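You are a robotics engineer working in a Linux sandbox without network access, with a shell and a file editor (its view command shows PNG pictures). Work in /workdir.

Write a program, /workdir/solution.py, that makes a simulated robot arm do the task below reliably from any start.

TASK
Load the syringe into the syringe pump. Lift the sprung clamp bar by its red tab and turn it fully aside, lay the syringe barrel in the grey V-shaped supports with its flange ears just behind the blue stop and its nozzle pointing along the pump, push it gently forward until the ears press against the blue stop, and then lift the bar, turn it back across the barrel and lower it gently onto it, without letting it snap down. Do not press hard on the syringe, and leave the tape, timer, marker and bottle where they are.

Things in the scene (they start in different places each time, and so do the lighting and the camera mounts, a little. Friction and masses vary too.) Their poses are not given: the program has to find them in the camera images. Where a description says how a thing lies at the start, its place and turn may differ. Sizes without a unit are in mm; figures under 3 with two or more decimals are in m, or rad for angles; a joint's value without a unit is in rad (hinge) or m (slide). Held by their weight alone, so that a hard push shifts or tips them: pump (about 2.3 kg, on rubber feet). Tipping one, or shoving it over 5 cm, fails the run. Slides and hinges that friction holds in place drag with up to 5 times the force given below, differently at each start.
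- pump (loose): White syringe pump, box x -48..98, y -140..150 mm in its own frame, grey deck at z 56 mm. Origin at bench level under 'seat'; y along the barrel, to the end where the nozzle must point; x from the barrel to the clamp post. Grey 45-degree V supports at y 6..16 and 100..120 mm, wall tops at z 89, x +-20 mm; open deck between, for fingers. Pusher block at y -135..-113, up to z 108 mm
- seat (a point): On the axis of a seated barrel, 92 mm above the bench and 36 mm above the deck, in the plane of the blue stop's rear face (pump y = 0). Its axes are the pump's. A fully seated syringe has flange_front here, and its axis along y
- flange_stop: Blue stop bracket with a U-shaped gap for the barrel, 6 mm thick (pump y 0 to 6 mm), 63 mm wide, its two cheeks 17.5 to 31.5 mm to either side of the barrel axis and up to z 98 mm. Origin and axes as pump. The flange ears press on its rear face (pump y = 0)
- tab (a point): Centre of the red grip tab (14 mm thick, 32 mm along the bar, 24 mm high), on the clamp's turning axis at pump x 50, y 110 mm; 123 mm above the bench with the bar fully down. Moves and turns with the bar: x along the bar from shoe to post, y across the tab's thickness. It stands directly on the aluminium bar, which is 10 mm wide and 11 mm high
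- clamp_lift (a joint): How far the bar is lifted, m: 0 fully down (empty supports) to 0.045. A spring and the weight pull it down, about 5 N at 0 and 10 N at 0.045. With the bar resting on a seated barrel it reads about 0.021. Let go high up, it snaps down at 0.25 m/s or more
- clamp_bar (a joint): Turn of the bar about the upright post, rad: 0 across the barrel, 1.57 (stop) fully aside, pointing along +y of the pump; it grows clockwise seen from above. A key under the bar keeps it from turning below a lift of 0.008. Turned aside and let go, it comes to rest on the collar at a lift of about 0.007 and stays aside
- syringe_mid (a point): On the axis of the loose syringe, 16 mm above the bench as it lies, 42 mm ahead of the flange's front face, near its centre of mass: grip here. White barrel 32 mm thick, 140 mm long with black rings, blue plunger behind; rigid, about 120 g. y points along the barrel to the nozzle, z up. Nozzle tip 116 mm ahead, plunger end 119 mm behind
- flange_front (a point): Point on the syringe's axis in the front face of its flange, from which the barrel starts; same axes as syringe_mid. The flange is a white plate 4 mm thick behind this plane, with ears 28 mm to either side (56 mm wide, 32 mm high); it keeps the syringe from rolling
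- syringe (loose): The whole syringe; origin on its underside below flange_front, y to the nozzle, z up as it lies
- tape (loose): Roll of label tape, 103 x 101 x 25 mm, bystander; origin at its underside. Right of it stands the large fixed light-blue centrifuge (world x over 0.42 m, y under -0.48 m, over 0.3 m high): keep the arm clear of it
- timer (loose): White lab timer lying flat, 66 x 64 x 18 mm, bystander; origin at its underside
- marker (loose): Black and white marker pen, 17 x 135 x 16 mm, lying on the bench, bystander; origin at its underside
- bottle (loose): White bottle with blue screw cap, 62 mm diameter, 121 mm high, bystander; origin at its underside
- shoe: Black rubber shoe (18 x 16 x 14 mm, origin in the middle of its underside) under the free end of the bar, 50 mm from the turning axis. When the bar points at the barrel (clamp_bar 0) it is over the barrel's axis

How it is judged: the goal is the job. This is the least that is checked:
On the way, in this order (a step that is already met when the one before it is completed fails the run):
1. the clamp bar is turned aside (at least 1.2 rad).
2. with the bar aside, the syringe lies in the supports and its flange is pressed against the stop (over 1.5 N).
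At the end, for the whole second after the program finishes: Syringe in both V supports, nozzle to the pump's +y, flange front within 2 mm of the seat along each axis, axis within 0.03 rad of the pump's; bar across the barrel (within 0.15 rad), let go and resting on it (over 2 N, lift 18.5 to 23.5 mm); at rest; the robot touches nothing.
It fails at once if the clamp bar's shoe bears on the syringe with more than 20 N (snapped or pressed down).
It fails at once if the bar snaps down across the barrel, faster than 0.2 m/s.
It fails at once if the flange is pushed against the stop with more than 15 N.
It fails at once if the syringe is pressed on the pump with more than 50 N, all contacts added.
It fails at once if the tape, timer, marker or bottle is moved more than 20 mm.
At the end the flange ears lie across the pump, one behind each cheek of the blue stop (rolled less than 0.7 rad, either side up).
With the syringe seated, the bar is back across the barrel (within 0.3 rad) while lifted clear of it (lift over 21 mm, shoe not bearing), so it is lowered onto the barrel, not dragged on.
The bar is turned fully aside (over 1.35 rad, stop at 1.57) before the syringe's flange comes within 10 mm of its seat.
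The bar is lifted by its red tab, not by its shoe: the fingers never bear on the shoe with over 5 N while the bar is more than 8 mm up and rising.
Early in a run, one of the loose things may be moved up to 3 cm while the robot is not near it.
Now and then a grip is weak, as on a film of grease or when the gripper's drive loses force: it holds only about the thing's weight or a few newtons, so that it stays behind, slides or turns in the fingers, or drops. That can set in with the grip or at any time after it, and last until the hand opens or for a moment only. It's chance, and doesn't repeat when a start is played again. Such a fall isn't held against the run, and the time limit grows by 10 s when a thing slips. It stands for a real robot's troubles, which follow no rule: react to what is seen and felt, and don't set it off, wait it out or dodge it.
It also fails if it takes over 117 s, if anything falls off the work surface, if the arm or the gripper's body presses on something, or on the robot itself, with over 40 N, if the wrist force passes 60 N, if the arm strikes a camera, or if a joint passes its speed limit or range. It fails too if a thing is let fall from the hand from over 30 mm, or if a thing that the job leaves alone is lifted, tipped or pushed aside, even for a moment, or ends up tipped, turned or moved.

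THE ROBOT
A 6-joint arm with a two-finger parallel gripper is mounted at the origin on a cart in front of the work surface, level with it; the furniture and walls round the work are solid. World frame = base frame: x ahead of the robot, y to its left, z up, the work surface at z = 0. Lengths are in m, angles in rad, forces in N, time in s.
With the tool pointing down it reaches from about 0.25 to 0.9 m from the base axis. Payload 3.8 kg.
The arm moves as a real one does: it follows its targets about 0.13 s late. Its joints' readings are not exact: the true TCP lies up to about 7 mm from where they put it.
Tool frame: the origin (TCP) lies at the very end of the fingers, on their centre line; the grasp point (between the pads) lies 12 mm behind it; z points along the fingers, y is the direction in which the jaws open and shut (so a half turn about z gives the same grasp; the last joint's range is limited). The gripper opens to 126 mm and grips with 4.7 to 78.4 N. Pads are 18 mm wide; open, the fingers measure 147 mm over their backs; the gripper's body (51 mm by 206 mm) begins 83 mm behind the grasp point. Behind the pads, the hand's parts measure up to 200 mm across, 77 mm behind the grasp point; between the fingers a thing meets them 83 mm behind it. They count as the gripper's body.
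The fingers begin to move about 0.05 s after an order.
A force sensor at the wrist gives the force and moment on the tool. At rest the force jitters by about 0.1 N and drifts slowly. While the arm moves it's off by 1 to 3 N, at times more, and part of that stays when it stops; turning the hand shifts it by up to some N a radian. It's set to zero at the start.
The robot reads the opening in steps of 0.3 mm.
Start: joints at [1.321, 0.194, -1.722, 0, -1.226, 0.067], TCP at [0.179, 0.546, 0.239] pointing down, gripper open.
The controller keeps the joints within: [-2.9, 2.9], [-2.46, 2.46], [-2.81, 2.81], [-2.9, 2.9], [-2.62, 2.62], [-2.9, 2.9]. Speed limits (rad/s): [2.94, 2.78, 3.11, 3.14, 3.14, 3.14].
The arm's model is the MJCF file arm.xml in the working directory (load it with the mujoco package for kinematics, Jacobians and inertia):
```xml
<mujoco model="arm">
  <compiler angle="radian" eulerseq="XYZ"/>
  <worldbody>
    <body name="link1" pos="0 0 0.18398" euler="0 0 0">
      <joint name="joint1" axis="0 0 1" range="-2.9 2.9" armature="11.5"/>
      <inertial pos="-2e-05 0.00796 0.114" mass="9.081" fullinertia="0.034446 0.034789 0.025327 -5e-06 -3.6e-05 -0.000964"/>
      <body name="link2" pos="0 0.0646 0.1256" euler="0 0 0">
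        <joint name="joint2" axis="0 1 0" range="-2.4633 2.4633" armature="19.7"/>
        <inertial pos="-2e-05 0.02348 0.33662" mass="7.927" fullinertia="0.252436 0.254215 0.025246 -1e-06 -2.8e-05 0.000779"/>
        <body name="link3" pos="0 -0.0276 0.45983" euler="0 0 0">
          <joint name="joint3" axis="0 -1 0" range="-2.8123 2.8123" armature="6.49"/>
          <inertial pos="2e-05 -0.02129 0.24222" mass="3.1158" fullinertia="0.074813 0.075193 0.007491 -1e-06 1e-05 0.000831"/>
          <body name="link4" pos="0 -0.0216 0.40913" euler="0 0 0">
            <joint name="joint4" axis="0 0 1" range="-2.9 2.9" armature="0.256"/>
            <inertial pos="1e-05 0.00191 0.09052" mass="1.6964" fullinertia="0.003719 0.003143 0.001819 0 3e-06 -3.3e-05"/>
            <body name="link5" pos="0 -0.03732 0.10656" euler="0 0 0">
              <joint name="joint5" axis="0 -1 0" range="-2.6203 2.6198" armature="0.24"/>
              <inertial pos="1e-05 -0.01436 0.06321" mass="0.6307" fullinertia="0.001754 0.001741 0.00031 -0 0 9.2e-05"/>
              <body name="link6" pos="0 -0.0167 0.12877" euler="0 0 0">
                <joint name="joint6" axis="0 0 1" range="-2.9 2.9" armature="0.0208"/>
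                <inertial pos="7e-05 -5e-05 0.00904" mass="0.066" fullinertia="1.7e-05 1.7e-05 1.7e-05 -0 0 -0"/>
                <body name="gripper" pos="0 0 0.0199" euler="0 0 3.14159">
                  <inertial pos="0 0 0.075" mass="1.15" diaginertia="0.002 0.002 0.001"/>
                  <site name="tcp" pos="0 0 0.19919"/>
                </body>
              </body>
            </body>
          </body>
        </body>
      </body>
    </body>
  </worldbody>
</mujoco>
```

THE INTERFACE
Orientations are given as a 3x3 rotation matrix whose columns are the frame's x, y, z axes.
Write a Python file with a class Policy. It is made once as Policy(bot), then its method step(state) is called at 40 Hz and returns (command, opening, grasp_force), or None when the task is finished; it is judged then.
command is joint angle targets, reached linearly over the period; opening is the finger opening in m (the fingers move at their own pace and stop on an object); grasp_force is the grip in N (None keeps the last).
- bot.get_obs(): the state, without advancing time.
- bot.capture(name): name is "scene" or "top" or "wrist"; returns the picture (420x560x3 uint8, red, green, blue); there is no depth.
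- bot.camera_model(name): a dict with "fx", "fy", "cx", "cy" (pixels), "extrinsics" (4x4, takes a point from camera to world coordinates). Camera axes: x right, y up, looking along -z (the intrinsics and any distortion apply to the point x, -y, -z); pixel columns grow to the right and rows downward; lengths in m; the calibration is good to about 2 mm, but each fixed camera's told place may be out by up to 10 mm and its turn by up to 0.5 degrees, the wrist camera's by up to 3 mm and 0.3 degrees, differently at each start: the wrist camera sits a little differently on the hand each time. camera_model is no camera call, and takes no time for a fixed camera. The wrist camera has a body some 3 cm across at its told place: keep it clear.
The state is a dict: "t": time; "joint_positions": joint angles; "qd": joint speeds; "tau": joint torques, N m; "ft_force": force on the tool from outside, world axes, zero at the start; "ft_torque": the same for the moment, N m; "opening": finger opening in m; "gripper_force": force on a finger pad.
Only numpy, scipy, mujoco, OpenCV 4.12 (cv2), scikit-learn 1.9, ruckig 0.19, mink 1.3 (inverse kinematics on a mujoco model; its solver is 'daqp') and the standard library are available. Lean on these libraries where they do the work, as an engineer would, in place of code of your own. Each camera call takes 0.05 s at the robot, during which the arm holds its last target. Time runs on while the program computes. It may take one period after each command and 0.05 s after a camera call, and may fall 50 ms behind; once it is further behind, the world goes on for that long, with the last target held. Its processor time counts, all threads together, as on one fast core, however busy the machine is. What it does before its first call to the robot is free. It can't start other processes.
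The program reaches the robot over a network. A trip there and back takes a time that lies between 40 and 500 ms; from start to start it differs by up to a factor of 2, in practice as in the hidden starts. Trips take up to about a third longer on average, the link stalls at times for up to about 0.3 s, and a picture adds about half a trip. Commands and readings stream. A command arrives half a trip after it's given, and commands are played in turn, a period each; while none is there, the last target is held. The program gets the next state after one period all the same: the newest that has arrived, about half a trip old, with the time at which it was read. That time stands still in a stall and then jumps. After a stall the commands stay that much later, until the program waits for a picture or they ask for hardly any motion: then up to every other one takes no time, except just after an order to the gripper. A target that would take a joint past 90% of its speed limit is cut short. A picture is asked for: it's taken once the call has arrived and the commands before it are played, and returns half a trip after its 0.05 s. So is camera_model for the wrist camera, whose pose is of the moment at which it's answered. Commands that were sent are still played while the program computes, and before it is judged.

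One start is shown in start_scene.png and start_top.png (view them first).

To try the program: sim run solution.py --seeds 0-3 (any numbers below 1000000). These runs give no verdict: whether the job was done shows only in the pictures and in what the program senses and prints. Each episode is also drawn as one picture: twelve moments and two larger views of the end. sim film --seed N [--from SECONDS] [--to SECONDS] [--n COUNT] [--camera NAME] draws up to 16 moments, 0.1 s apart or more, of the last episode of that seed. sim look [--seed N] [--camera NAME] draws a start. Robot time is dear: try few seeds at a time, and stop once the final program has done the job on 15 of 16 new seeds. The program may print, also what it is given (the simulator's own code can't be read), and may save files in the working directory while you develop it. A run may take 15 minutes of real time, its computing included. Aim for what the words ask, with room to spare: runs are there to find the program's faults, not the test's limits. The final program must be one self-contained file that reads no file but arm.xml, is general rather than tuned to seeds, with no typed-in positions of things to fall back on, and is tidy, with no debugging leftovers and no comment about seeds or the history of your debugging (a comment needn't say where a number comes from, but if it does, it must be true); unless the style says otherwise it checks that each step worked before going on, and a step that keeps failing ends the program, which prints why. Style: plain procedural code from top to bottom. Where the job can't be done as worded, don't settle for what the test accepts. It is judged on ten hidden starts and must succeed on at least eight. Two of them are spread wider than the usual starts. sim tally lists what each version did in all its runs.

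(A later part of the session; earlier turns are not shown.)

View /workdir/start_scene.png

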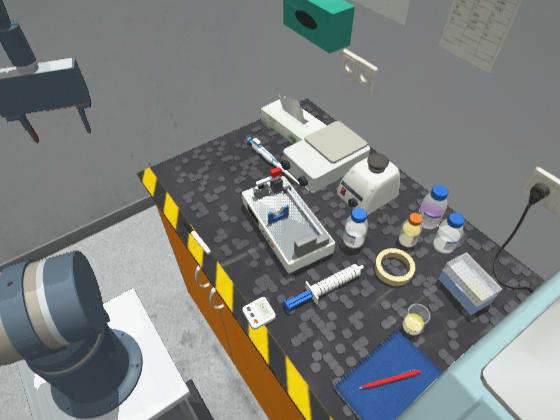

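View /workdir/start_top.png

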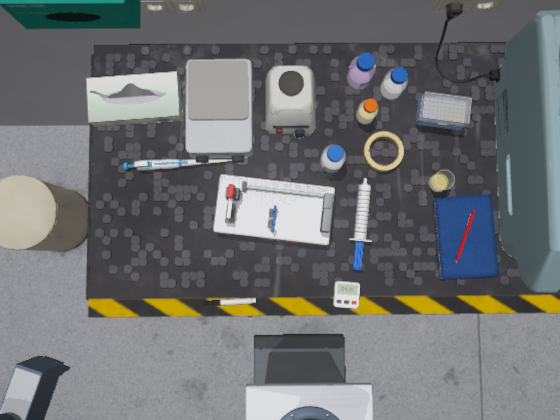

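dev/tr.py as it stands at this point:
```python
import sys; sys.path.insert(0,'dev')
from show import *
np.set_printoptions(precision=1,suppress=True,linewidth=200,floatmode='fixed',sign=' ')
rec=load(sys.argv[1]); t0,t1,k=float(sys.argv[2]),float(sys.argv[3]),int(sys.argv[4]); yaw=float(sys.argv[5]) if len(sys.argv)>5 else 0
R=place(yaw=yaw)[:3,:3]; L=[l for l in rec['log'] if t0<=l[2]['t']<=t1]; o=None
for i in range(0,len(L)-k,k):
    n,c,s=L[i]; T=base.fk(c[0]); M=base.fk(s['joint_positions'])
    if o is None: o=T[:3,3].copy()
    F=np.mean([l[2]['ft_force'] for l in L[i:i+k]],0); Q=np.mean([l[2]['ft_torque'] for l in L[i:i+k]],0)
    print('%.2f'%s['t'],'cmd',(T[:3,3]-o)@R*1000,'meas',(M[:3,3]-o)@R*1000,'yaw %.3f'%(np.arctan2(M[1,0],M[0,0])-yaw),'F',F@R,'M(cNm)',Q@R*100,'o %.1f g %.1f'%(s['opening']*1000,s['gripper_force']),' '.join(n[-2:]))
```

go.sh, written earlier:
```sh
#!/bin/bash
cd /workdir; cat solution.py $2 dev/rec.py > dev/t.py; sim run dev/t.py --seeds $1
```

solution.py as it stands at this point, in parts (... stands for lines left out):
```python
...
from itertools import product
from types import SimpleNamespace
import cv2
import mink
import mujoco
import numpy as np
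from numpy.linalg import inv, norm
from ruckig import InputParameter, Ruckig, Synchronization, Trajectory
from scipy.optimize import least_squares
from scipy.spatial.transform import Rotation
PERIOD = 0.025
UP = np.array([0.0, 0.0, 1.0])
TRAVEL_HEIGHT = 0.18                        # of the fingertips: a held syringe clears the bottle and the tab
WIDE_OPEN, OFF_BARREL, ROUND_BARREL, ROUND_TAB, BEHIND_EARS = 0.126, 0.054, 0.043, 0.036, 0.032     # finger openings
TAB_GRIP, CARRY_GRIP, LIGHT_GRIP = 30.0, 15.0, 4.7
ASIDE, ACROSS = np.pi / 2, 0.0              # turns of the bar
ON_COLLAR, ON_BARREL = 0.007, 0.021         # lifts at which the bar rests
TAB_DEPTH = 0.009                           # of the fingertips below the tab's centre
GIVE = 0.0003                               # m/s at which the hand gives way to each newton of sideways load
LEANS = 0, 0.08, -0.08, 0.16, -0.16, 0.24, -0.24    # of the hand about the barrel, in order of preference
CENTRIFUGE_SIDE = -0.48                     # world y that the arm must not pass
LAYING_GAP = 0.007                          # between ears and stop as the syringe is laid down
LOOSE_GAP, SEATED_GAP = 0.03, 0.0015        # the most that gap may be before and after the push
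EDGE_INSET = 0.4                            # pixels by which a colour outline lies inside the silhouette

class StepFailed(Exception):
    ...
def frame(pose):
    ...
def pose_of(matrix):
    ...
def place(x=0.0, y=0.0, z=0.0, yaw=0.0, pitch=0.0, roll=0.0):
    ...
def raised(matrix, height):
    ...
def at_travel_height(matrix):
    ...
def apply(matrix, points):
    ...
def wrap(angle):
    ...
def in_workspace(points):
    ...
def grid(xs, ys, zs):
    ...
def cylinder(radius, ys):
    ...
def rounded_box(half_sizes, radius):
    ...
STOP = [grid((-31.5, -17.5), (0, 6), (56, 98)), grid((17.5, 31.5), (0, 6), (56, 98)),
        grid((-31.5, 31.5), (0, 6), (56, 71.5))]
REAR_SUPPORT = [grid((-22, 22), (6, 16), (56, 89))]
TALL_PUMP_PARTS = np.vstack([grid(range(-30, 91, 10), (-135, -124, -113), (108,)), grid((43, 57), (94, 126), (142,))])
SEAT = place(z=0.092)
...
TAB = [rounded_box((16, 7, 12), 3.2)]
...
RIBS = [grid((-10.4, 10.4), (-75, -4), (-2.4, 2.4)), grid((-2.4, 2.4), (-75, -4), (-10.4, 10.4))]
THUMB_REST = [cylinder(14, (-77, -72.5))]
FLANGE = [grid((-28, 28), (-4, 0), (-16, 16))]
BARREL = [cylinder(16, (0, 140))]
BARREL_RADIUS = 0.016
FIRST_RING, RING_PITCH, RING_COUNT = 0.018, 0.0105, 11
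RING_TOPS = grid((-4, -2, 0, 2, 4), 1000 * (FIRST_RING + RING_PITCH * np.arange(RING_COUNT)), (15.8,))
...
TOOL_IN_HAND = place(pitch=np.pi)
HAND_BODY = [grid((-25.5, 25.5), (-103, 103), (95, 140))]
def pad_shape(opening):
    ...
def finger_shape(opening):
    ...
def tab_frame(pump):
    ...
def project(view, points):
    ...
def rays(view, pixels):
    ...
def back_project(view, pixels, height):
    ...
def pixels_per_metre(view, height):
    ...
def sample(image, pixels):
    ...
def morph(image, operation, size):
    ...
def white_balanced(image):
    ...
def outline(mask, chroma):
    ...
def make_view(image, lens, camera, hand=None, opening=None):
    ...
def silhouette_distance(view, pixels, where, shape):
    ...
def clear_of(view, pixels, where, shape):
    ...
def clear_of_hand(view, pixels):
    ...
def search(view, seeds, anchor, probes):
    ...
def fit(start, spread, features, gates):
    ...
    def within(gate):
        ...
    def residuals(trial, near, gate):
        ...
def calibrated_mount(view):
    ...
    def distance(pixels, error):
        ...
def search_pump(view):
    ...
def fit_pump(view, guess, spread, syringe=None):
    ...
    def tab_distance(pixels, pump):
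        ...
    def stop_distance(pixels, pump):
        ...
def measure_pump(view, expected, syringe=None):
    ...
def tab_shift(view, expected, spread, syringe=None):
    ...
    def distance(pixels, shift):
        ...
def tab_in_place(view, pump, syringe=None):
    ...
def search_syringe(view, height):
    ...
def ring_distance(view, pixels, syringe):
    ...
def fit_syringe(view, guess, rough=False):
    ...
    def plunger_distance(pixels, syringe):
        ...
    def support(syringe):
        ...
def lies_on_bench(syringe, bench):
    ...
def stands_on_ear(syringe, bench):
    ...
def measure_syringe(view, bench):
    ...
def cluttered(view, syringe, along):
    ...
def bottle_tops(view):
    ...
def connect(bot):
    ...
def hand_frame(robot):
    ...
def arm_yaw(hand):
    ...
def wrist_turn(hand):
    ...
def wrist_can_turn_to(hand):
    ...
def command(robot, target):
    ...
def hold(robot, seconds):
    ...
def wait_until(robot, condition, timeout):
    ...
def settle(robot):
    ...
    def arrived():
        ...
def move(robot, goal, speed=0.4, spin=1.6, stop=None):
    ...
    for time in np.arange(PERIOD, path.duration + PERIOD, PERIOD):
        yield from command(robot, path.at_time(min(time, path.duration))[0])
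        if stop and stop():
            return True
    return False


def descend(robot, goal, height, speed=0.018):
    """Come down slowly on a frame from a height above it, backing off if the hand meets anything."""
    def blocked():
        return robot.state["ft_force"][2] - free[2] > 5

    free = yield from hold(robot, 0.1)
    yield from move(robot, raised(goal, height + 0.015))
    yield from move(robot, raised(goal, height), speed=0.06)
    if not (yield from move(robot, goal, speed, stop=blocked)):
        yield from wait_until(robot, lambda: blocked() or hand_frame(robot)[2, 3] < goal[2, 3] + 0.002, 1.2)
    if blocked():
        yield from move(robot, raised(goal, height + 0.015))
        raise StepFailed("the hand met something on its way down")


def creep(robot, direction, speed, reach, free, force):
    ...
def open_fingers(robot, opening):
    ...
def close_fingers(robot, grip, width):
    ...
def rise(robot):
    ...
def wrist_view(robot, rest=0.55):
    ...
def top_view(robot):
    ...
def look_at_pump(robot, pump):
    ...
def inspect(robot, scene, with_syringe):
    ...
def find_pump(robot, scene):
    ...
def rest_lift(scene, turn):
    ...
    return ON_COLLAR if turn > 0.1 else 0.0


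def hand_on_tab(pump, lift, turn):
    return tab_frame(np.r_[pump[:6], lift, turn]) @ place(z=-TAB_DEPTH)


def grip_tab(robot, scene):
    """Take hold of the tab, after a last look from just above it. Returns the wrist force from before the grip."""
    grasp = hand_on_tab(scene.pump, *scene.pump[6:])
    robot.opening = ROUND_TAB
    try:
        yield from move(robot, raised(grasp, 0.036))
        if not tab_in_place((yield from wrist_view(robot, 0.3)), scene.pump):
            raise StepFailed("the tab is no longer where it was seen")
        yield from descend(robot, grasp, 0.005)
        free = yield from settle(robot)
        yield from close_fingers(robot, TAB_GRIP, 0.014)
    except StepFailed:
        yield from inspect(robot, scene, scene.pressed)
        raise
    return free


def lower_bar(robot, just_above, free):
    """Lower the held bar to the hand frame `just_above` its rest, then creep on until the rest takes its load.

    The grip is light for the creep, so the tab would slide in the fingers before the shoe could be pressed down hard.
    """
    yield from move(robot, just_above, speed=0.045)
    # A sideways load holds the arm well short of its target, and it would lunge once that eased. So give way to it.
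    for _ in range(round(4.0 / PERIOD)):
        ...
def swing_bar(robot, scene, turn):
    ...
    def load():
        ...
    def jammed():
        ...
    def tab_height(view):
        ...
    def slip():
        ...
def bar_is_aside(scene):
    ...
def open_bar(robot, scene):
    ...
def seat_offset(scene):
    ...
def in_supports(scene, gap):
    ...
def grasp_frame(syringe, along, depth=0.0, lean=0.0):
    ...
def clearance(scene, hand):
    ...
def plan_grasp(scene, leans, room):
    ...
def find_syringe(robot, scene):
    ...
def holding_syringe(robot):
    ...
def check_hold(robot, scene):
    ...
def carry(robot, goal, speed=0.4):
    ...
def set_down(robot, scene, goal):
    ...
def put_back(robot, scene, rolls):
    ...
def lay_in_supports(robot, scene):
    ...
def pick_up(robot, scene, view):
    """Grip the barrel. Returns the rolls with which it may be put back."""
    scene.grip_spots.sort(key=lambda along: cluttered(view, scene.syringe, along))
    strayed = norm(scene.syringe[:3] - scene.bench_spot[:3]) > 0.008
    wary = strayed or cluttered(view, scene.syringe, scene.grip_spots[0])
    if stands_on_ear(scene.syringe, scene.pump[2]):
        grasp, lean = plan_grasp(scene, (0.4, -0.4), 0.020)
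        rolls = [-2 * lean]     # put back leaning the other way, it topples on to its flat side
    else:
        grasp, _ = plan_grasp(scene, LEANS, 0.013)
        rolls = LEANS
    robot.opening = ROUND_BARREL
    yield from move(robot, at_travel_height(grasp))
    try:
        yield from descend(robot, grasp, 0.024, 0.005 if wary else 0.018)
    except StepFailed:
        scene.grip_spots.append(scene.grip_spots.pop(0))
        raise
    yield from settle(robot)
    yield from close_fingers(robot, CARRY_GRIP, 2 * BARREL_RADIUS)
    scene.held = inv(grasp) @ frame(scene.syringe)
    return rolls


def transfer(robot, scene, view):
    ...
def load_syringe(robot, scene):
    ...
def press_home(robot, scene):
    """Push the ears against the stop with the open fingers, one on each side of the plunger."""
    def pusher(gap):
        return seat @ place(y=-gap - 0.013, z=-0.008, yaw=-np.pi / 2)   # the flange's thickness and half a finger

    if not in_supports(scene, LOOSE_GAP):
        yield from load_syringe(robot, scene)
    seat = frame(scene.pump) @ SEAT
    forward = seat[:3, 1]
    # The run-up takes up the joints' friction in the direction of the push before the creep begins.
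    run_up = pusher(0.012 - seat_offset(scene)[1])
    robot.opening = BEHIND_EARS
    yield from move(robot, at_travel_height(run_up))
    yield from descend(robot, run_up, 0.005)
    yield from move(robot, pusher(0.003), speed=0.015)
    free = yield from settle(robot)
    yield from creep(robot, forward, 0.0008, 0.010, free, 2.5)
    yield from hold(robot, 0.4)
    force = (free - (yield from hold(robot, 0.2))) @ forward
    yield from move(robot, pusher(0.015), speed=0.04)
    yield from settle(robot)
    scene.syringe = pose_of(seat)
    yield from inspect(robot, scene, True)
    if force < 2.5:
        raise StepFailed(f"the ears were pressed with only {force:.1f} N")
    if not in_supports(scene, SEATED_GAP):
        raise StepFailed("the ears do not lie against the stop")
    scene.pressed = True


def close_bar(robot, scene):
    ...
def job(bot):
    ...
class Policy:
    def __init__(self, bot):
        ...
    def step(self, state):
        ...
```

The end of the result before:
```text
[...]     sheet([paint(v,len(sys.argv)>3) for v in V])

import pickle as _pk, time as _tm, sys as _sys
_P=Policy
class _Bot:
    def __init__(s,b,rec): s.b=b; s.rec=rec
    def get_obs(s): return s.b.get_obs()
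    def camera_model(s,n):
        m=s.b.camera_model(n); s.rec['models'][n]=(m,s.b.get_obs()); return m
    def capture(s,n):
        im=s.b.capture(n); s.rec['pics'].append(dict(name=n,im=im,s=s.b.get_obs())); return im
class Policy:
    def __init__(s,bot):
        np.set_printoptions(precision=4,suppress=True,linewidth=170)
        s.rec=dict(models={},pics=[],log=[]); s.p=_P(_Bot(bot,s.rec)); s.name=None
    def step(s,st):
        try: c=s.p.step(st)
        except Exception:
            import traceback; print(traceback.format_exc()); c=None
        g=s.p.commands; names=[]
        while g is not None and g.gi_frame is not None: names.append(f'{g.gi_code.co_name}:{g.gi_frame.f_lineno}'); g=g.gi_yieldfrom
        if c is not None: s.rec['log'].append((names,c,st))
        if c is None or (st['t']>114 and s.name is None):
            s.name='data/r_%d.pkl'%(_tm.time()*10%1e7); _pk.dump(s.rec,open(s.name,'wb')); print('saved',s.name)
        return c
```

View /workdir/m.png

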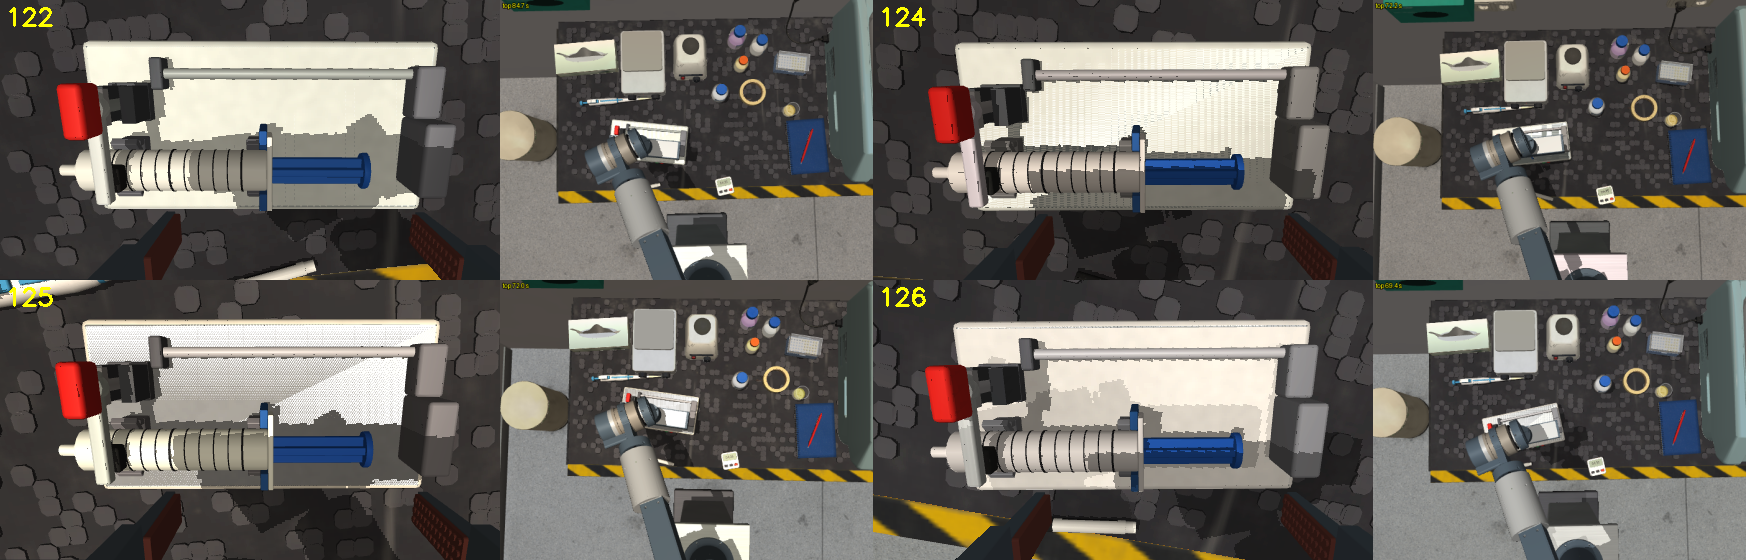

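```bash
cd /workdir && sim film --seed 123 --from 3.7 --to 5.25 --n 16 --camera wrist
```

```text
picture: /workdir/pics/part_5_123.png
```

View /workdir/pics/part_5_123.png

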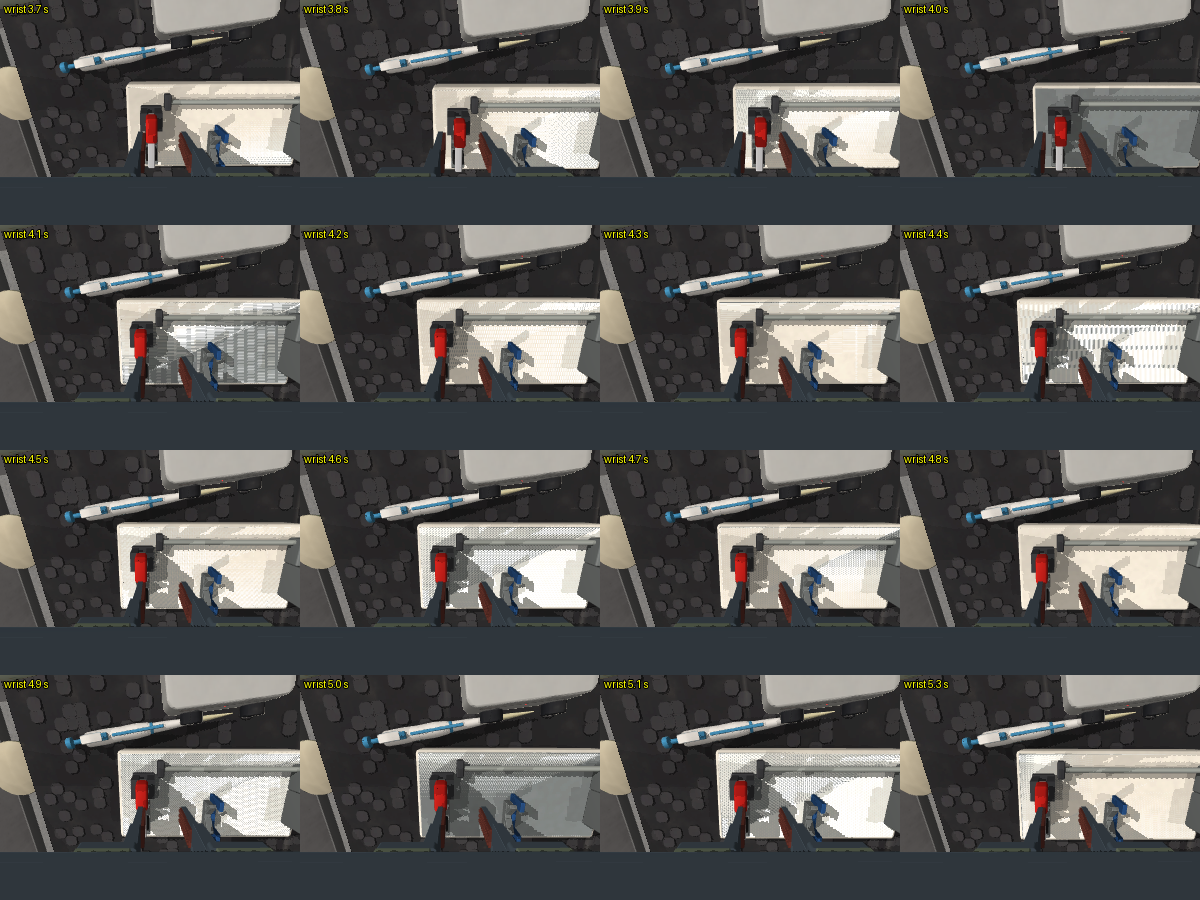

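```bash
cd /workdir && cat dev/ed.py; ls -t data/r_*.pkl | head -5; python dev/tr.py data/r_2250516.pkl 3.5 12 6 | cut -c1-190 | head -60; cat dev/inj.tmpl
```

```text
s=open('/workdir/solution.py').read()
def rep(a,b,n=1):
    global s
    assert s.count(a)==n,(a,s.count(a)); s=s.replace(a,b); open('/workdir/solution.py','w').write(s)
def between(a,b,new):
    global s
    i=s.index(a); j=s.index(b,i); s=s[:i]+new+s[j:]; open('/workdir/solution.py','w').write(s)
data/r_2250516.pkl
data/r_2244972.pkl
data/r_2239964.pkl
data/r_2239092.pkl
data/r_2236170.pkl
3.51 cmd [ 0.0  0.0  0.0] meas [-14.2 -57.7  11.9] yaw 0.148 F [ 0.8  0.1 -0.4] M(cNm) [ 6.0 -2.3  1.1] o 37.0 g 0.0 move:557 command:517
3.66 cmd [ 0.4  1.1 -0.2] meas [ -1.7 -18.9   3.4] yaw 0.158 F [ 0.2  1.0 -0.1] M(cNm) [11.2 -3.8  1.1] o 36.0 g 0.0 wrist_view:615 hold:524
3.80 cmd [ 0.4  1.1 -0.2] meas [ 3.1 -1.0 -1.2] yaw 0.163 F [-0.3 -0.1 -0.3] M(cNm) [ 5.8 -1.8  1.5] o 36.0 g 0.0 wrist_view:615 hold:524
4.24 cmd [ 0.4  1.1 -0.2] meas [ 0.6  0.6 -1.6] yaw 0.164 F [-0.2 -0.9  0.1] M(cNm) [ 1.3 -1.0  1.3] o 36.0 g 0.0 descend:568 hold:524
4.40 cmd [ 0.4  1.1 -1.5] meas [ 0.3  0.9 -1.6] yaw 0.165 F [-0.2 -1.0  0.0] M(cNm) [ 1.7 -1.0  1.9] o 36.0 g 0.0 move:557 command:517
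4.55 cmd [  0.4   1.1 -12.0] meas [ 0.2  0.9 -1.6] yaw 0.165 F [-0.1 -0.9  0.1] M(cNm) [ 1.7 -1.0  2.3] o 36.0 g 0.0 move:557 command:517
4.70 cmd [  0.4   1.1 -16.2] meas [ 0.1  0.9 -1.6] yaw 0.165 F [-0.1 -0.9  0.6] M(cNm) [ 0.8  0.3  1.8] o 36.0 g 0.0 move:557 command:517
4.85 cmd [  0.4   1.1 -20.0] meas [ 2.4  2.7 -3.6] yaw 0.165 F [-0.2 -0.7 -0.1] M(cNm) [ 2.2 -1.3  1.7] o 36.0 g 0.0 move:557 command:517
5.00 cmd [  0.4   1.1 -28.8] meas [  0.6   1.3 -12.4] yaw 0.165 F [-0.4 -0.5  0.0] M(cNm) [ 0.7  0.6  1.2] o 36.0 g 0.0 move:557 command:517
5.15 cmd [  0.4   1.1 -31.2] meas [  0.9   1.5 -18.1] yaw 0.165 F [-0.1 -0.7  0.1] M(cNm) [ 1.3 -1.3  0.4] o 36.0 g 0.0 move:557 command:517
5.29 cmd [  0.4   1.1 -33.5] meas [  0.5   1.2 -26.9] yaw 0.165 F [-0.1 -0.6 -0.5] M(cNm) [ 0.6 -0.2  1.0] o 36.0 g 0.0 move:557 command:517
5.45 cmd [  0.4   1.1 -36.1] meas [ -0.2   0.7 -32.0] yaw 0.165 F [-0.0 -0.5  0.2] M(cNm) [ 0.7 -0.8  0.3] o 36.0 g 0.0 move:557 command:517
5.59 cmd [  0.4   1.1 -36.2] meas [  0.7   1.4 -32.6] yaw 0.165 F [-0.2 -0.1  0.4] M(cNm) [ 0.8 -0.8  0.7] o 36.0 g 0.0 wait_until:533 hold:524
5.75 cmd [  0.4   1.1 -36.2] meas [  0.3   1.1 -35.6] yaw 0.165 F [-0.2 -0.2 -0.2] M(cNm) [ 0.1 -0.7  0.4] o 36.0 g 0.0 wait_until:533 hold:524
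5.90 cmd [  0.4   1.1 -36.2] meas [  0.2   1.0 -36.5] yaw 0.165 F [-0.1 -0.1  0.1] M(cNm) [-0.3 -0.3 -0.2] o 36.0 g 0.0 settle:542 hold:524
6.05 cmd [  0.4   1.1 -36.2] meas [  0.2   1.0 -36.5] yaw 0.165 F [-0.1 -0.0  0.1] M(cNm) [ 0.6 -0.6  0.4] o 36.0 g 0.0 wait_until:533 hold:524
6.20 cmd [  0.4   1.1 -36.2] meas [  0.2   1.0 -36.5] yaw 0.165 F [-0.1 -0.1  0.1] M(cNm) [ 0.2 -1.3  0.3] o 36.0 g 0.0 wait_until:533 hold:524
6.35 cmd [  0.4   1.1 -36.2] meas [  0.2   1.0 -36.5] yaw 0.165 F [-0.2  0.3 -0.0] M(cNm) [26.3  5.3 -2.6] o 13.8 g 21.5 wait_until:533 hold:524
6.50 cmd [  0.4   1.1 -36.2] meas [  0.2   1.0 -36.4] yaw 0.165 F [-0.1  0.5  0.1] M(cNm) [28.4  5.3 -2.8] o 13.8 g 30.0 move:557 command:517
6.93 cmd [  0.4   1.1 -32.0] meas [  0.2   1.0 -36.5] yaw 0.165 F [-0.2  0.6  0.0] M(cNm) [27.9  5.6 -2.7] o 13.8 g 30.0 move:557 command:517
7.09 cmd [  0.4   1.1 -26.0] meas [  0.2   1.0 -36.5] yaw 0.165 F [-0.1  0.5 -0.0] M(cNm) [28.1  5.7 -2.4] o 13.8 g 30.0 move:557 command:517
7.24 cmd [  0.4   1.1 -20.0] meas [  0.2   1.0 -36.5] yaw 0.165 F [ 2.4  2.8 -4.0] M(cNm) [ 89.3 -58.1   0.9] o 13.8 g 30.0 move:557 command:517
7.39 cmd [  0.4   1.1 -14.1] meas [ -1.0   0.1 -33.8] yaw 0.165 F [ 2.3  2.6 -8.4] M(cNm) [107.7 -72.8   6.7] o 13.8 g 30.0 move:557 command:517
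7.54 cmd [  0.4   1.1 -12.5] meas [ -0.9   0.1 -25.1] yaw 0.165 F [-0.1  0.9 -8.9] M(cNm) [ 58.5 -20.8   6.8] o 13.8 g 30.0 wrist_view:615 hold:524
7.69 cmd [  0.4   1.1 -12.5] meas [ -0.8   0.2 -16.6] yaw 0.165 F [-2.7 -1.4 -8.2] M(cNm) [  3.5  39.6   7.0] o 13.8 g 30.0 wrist_view:615 hold:524
7.84 cmd [  0.4   1.1 -12.5] meas [ -0.7   0.3 -13.2] yaw 0.165 F [-3.5 -2.6 -7.9] M(cNm) [-20.1  66.7   6.6] o 13.8 g 30.0 wrist_view:615 hold:524
7.99 cmd [  0.4   1.1 -12.5] meas [ -0.6   0.4 -13.1] yaw 0.165 F [-3.7 -3.5 -8.0] M(cNm) [-41.3  69.9   4.1] o 13.8 g 30.0 wrist_view:615 hold:524
8.43 cmd [  0.4   1.1 -12.5] meas [ -0.1   0.7 -12.6] yaw 0.165 F [-3.7 -4.2 -8.1] M(cNm) [-63.4  69.4  -2.3] o 13.8 g 30.0 move:557 command:517
8.58 cmd [  0.4   1.1 -12.5] meas [ -0.1   0.8 -12.6] yaw 0.165 F [-3.6 -4.3 -8.1] M(cNm) [-63.4  68.5  -0.5] o 13.8 g 30.0 move:557 command:517
8.73 cmd [  0.4   1.1 -12.5] meas [ -0.0   0.8 -12.5] yaw 0.160 F [-3.5 -3.8 -8.0] M(cNm) [-55.9  68.4   6.9] o 13.8 g 30.0 move:557 command:517
8.88 cmd [  0.4   1.1 -12.5] meas [  0.0   0.9 -12.5] yaw 0.109 F [-3.5 -3.0 -8.0] M(cNm) [-28.3  80.4   7.1] o 13.8 g 30.0 move:557 command:517
9.03 cmd [  0.4   1.1 -12.5] meas [  0.0   0.9 -12.4] yaw 0.011 F [-3.6 -1.3 -8.3] M(cNm) [  5.7  82.4   6.7] o 13.8 g 30.0 move:557 command:517
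9.18 cmd [  0.4   1.1 -12.5] meas [  0.1   1.0 -12.3] yaw -0.107 F [-3.6 -0.7 -7.8] M(cNm) [ 34.3  80.8   6.2] o 13.8 g 30.0 move:557 command:517
9.33 cmd [  0.4   1.1 -12.5] meas [  0.2   1.1 -12.2] yaw -0.233 F [-4.1  0.3 -8.2] M(cNm) [ 61.1  77.3   6.6] o 13.8 g 30.0 move:557 command:517
9.48 cmd [  0.4   1.1 -12.5] meas [  0.3   1.2 -12.1] yaw -0.353 F [-3.9  1.1 -8.2] M(cNm) [ 82.4  74.4   6.4] o 13.8 g 30.0 move:557 command:517
9.62 cmd [  0.4   1.1 -12.5] meas [  0.4   1.3 -12.0] yaw -0.466 F [-3.1  2.6 -8.2] M(cNm) [ 96.7  59.9   6.6] o 13.8 g 30.0 move:557 command:517
9.78 cmd [  0.4   1.1 -12.5] meas [  0.5   1.4 -11.9] yaw -0.593 F [-3.3  2.4 -8.3] M(cNm) [ 115.4   53.1    6.9] o 13.8 g 30.0 move:557 command:517
9.93 cmd [  0.4   1.1 -12.5] meas [  0.6   1.4 -11.9] yaw -0.713 F [-2.8  3.4 -8.5] M(cNm) [ 133.8   45.9    7.2] o 13.8 g 30.0 move:557 command:517
10.08 cmd [  0.4   1.1 -12.5] meas [  0.7   1.5 -11.8] yaw -0.833 F [-2.8  4.3 -8.1] M(cNm) [ 147.9   36.2    6.1] o 13.8 g 30.0 move:557 command:517
10.23 cmd [  0.4   1.1 -12.5] meas [  0.8   1.6 -11.7] yaw -0.953 F [-2.6  4.6 -8.4] M(cNm) [ 155.0   23.7    6.6] o 13.8 g 30.0 move:557 command:517
10.38 cmd [  0.4   1.1 -12.5] meas [  0.9   1.7 -11.6] yaw -1.073 F [-1.4  4.7 -8.4] M(cNm) [ 154.2    5.4    6.9] o 13.8 g 30.0 move:557 command:517
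10.53 cmd [  0.4   1.1 -12.5] meas [  1.0   1.7 -11.5] yaw -1.193 F [-0.6  5.1 -8.7] M(cNm) [150.0 -14.6   6.4] o 13.8 g 30.0 move:557 command:517
10.68 cmd [  0.4   1.1 -12.5] meas [  1.0   1.8 -11.4] yaw -1.304 F [ 0.3  4.7 -8.2] M(cNm) [143.7 -30.1   6.0] o 13.8 g 30.0 wrist_view:615 hold:524
10.83 cmd [  0.4   1.1 -12.5] meas [  1.1   1.8 -11.4] yaw -1.385 F [ 0.9  4.0 -8.4] M(cNm) [133.7 -41.8   5.4] o 13.8 g 30.0 wrist_view:615 hold:524
10.97 cmd [  0.4   1.1 -12.5] meas [  1.1   1.8 -11.3] yaw -1.404 F [ 1.1  4.1 -8.3] M(cNm) [134.3 -44.2   5.6] o 13.8 g 30.0 wrist_view:615 hold:524
11.13 cmd [  0.4   1.1 -12.5] meas [  1.2   1.9 -11.4] yaw -1.407 F [-0.2  3.2 -8.1] M(cNm) [111.5 -13.0   5.2] o 13.8 g 30.0 wrist_view:615 hold:524
11.57 cmd [  0.4   1.1 -13.0] meas [  1.2   1.9 -11.4] yaw -1.407 F [-0.3  3.1 -8.1] M(cNm) [112.0 -11.9   5.5] o 13.8 g 30.0 move:557 command:517
11.72 cmd [  0.4   1.1 -19.2] meas [  1.2   1.9 -11.4] yaw -1.407 F [-0.5  3.0 -7.6] M(cNm) [108.2  -5.2   5.4] o 13.8 g 30.0 move:557 command:517

_P0=Policy
class Policy:
    """Fault injection: opens the fingers for a moment, once."""
    def __init__(s,bot): s.p=_P0(bot); s.commands=s.p.commands; s.n=0
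    def step(s,st):
        c=s.p.step(st)
        g=s.commands; names=[]; fr={}
        while g is not None and g.gi_frame is not None: names.append(g.gi_code.co_name); fr[g.gi_code.co_name]=g.gi_frame.f_locals; g=g.gi_yieldfrom
        if c is not None and (s.n or (COND)):
            s.n+=1
            if s.n==DELAY: print('   INJECT at',st['t'])
            if DELAY<=s.n<DELAY+12: c=(c[0],OPEN,c[2])
        return c
```

```bash
cd /workdir && cp solution.py dev/version_c.py && cat > /tmp/e.py <<'EOF'
import sys; sys.path.insert(0,'dev')
from ed import *
between('def grip_tab(robot, scene):','    except StepFailed:\n        yield from inspect(robot, scene, scene.pressed)\n        raise','''def grip_tab(robot, scene):
    """Take hold of the tab. Returns the wrist force from before the grip.

    The pump may be shifted just after a look, so the fingers feel their way past the tab's top and then look again.
    """
    def check_tab(rest):
        if not tab_in_place((yield from wrist_view(robot, rest)), scene.pump):
            raise StepFailed("the tab is no longer where it was seen")

    grasp = hand_on_tab(scene.pump, *scene.pump[6:])
    robot.opening = ROUND_TAB
    try:
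        yield from move(robot, raised(grasp, 0.039))
        yield from check_tab(0.3)
        yield from descend(robot, raised(grasp, 0.015), 0.009, WARY_SPEED)
        yield from move(robot, grasp, speed=0.04)
        free = yield from settle(robot)
        yield from check_tab(PERIOD)
        yield from close_fingers(robot, TAB_GRIP, 0.014)
''')
rep('''GIVE = 0.0003 ''','''DESCENT_SPEED, WARY_SPEED = 0.018, 0.005    # m/s down past a thing, and where a finger may land on it
GIVE = 0.0003 ''')
rep('def descend(robot, goal, height, speed=0.018):','def descend(robot, goal, height, speed=DESCENT_SPEED):')
rep('0.024, 0.005 if wary else 0.018)','0.024, WARY_SPEED if wary else DESCENT_SPEED)')
rep('''    yield from hold(robot, 0.4)
    force = (free - (yield from hold(robot, 0.2))) @ forward
''','''    force = 0.0
    for _ in range(3):      # the force goes on rising while the arm catches up, and may then ease off
        force = max(force, (free - (yield from hold(robot, 0.2))) @ forward)
''')
EOF
python /tmp/e.py && diff dev/version_c.py solution.py; dev/go.sh 123
```

```bash
cd /workdir && cat > dev/shifts.py <<'EOF'
import subprocess,cv2,numpy as np,re,sys
for seed in range(100,127):
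    if seed in (123,): continue
    o=subprocess.run(f'sim film --seed {seed} --from 0 --to 18 --n 16 --camera top',shell=True,capture_output=True,text=True).stdout
    m=re.search(r'(/\S+png)',o)
    if not m: print(seed,o); continue
    im=cv2.imread(m[1]).astype(int); F=[im[r*225:(r+1)*225,c*300:(c+1)*300] for r in range(4) for c in range(4)]
    W=[(f[60:165,165:262].min(2)>130) for f in F]
    print(seed,[int((a^b).sum()) for a,b in zip(W,W[1:])],flush=True)
EOF
python dev/shifts.py
```

```text
29a30
> DESCENT_SPEED, WARY_SPEED = 0.018, 0.005    # m/s down past a thing, and where a finger may land on it
563c564
< def descend(robot, goal, height, speed=0.018):
---
> def descend(robot, goal, height, speed=DESCENT_SPEED):
672c673,680
<     """Take hold of the tab, after a last look from just above it. Returns the wrist force from before the grip."""
---
>     """Take hold of the tab. Returns the wrist force from before the grip.
> 
>     The pump may be shifted just after a look, so the fingers feel their way past the tab's top and then look again.
>     """
>     def check_tab(rest):
>         if not tab_in_place((yield from wrist_view(robot, rest)), scene.pump):
>             raise StepFailed("the tab is no longer where it was seen")
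> 
676,679c684,687
<         yield from move(robot, raised(grasp, 0.036))
<         if not tab_in_place((yield from wrist_view(robot, 0.3)), scene.pump):
<             raise StepFailed("the tab is no longer where it was seen")
<         yield from descend(robot, grasp, 0.005)
---
>         yield from move(robot, raised(grasp, 0.039))
>         yield from check_tab(0.3)
>         yield from descend(robot, raised(grasp, 0.015), 0.009, WARY_SPEED)
>         yield from move(robot, grasp, speed=0.04)
680a689
>         yield from check_tab(PERIOD)
912c921
<         yield from descend(robot, grasp, 0.024, 0.005 if wary else 0.018)
---
>         yield from descend(robot, grasp, 0.024, WARY_SPEED if wary else DESCENT_SPEED)
977,978c986,988
<     yield from hold(robot, 0.4)
<     force = (free - (yield from hold(robot, 0.2))) @ forward
---
>     force = 0.0
>     for _ in range(3):      # the force goes on rising while the arm catches up, and may then ease off
>         force = max(force, (free - (yield from hold(robot, 0.2))) @ forward)
seed 123: ran (80.75 s, 1.62 s of it while the program computed)
  peaks (forces smoothed over 0.04 s; joint_speed as a share of its limit): {'wrist_N': 12.43, 'joint_speed': 0.73}
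  printed:
      2.8 s  find pump: done
      8.2 s  open bar: the hand met something on its way down
     25.9 s  open bar: done
     48.6 s  load syringe: done
     60.7 s  press home: done
     79.2 s  close bar: done
    The syringe is loaded and clamped.
    saved data/r_2253926.pkl
seed 123 drawn, picture: /workdir/pics/film_58_123.png
1 run
```

```text
100 [0, 56, 29, 57, 0, 0, 2, 1, 1, 0, 1, 1, 0, 0, 0]
101 [0, 0, 340, 0, 0, 0, 0, 0, 0, 0, 0, 0, 0, 0, 0]
102 [0, 0, 183, 0, 0, 4, 2, 2, 0, 1, 1, 2, 0, 3, 0]
103 [0, 0, 0, 0, 0, 0, 0, 0, 0, 0, 0, 0, 0, 0, 0]
104 [0, 0, 79, 0, 0, 0, 0, 0, 1, 27, 9, 31, 5, 5, 3]
105 [0, 0, 0, 0, 0, 0, 0, 0, 0, 0, 0, 0, 0, 0, 0]
106 [2, 61, 11, 23, 25, 5, 27, 1, 0, 1, 0, 0, 0, 1, 0]
107 [0, 35, 141, 0, 0, 3, 7, 4, 4, 0, 5, 14, 13, 0, 0]
108 [0, 0, 319, 0, 0, 0, 0, 0, 0, 0, 0, 0, 0, 0, 0]
109 [0, 0, 0, 0, 0, 0, 0, 0, 0, 0, 0, 0, 0, 0, 0]
110 [0, 42, 25, 14, 29, 26, 16, 16, 0, 10, 16, 8, 2, 5, 2]
111 [0, 0, 0, 0, 0, 0, 0, 0, 0, 0, 0, 0, 0, 0, 0]
112 [0, 100, 9, 10, 0, 1, 1, 1, 0, 1, 1, 0, 0, 5, 0]
113 [0, 0, 0, 0, 0, 0, 0, 1, 1, 0, 0, 0, 0, 0, 0]
114 [0, 59, 123, 89, 0, 57, 57, 0, 0, 8, 12, 6, 9, 7, 13]
115 [0, 0, 8, 2, 0, 0, 0, 0, 0, 0, 0, 1, 0, 0, 2]
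116 [0, 318, 0, 0, 0, 0, 0, 0, 0, 0, 0, 0, 0, 0, 0]
117 [0, 0, 89, 0, 0, 0, 0, 0, 1, 11, 0, 10, 9, 4, 3]
118 [0, 0, 208, 0, 0, 0, 0, 0, 0, 0, 0, 0, 0, 0, 0]
119 [1, 287, 1, 0, 1, 0, 1, 1, 1, 0, 0, 0, 0, 0, 0]
120 [0, 368, 117, 32, 1, 13, 20, 17, 18, 18, 5, 9, 6, 0, 0]
121 [0, 121, 37, 49, 6, 0, 4, 1, 0, 0, 3, 0, 0, 0, 1]
122 [0, 0, 0, 0, 0, 0, 0, 0, 0, 0, 0, 0, 0, 0, 0]
124 [0, 0, 256, 0, 0, 0, 0, 0, 0, 0, 0, 0, 0, 0, 0]
125 [0, 0, 129, 0, 0, 0, 0, 0, 0, 0, 1, 1, 1, 0, 1]
126 [0, 5, 5, 0, 0, 0, 0, 0, 0, 0, 0, 0, 0, 0, 0]
```

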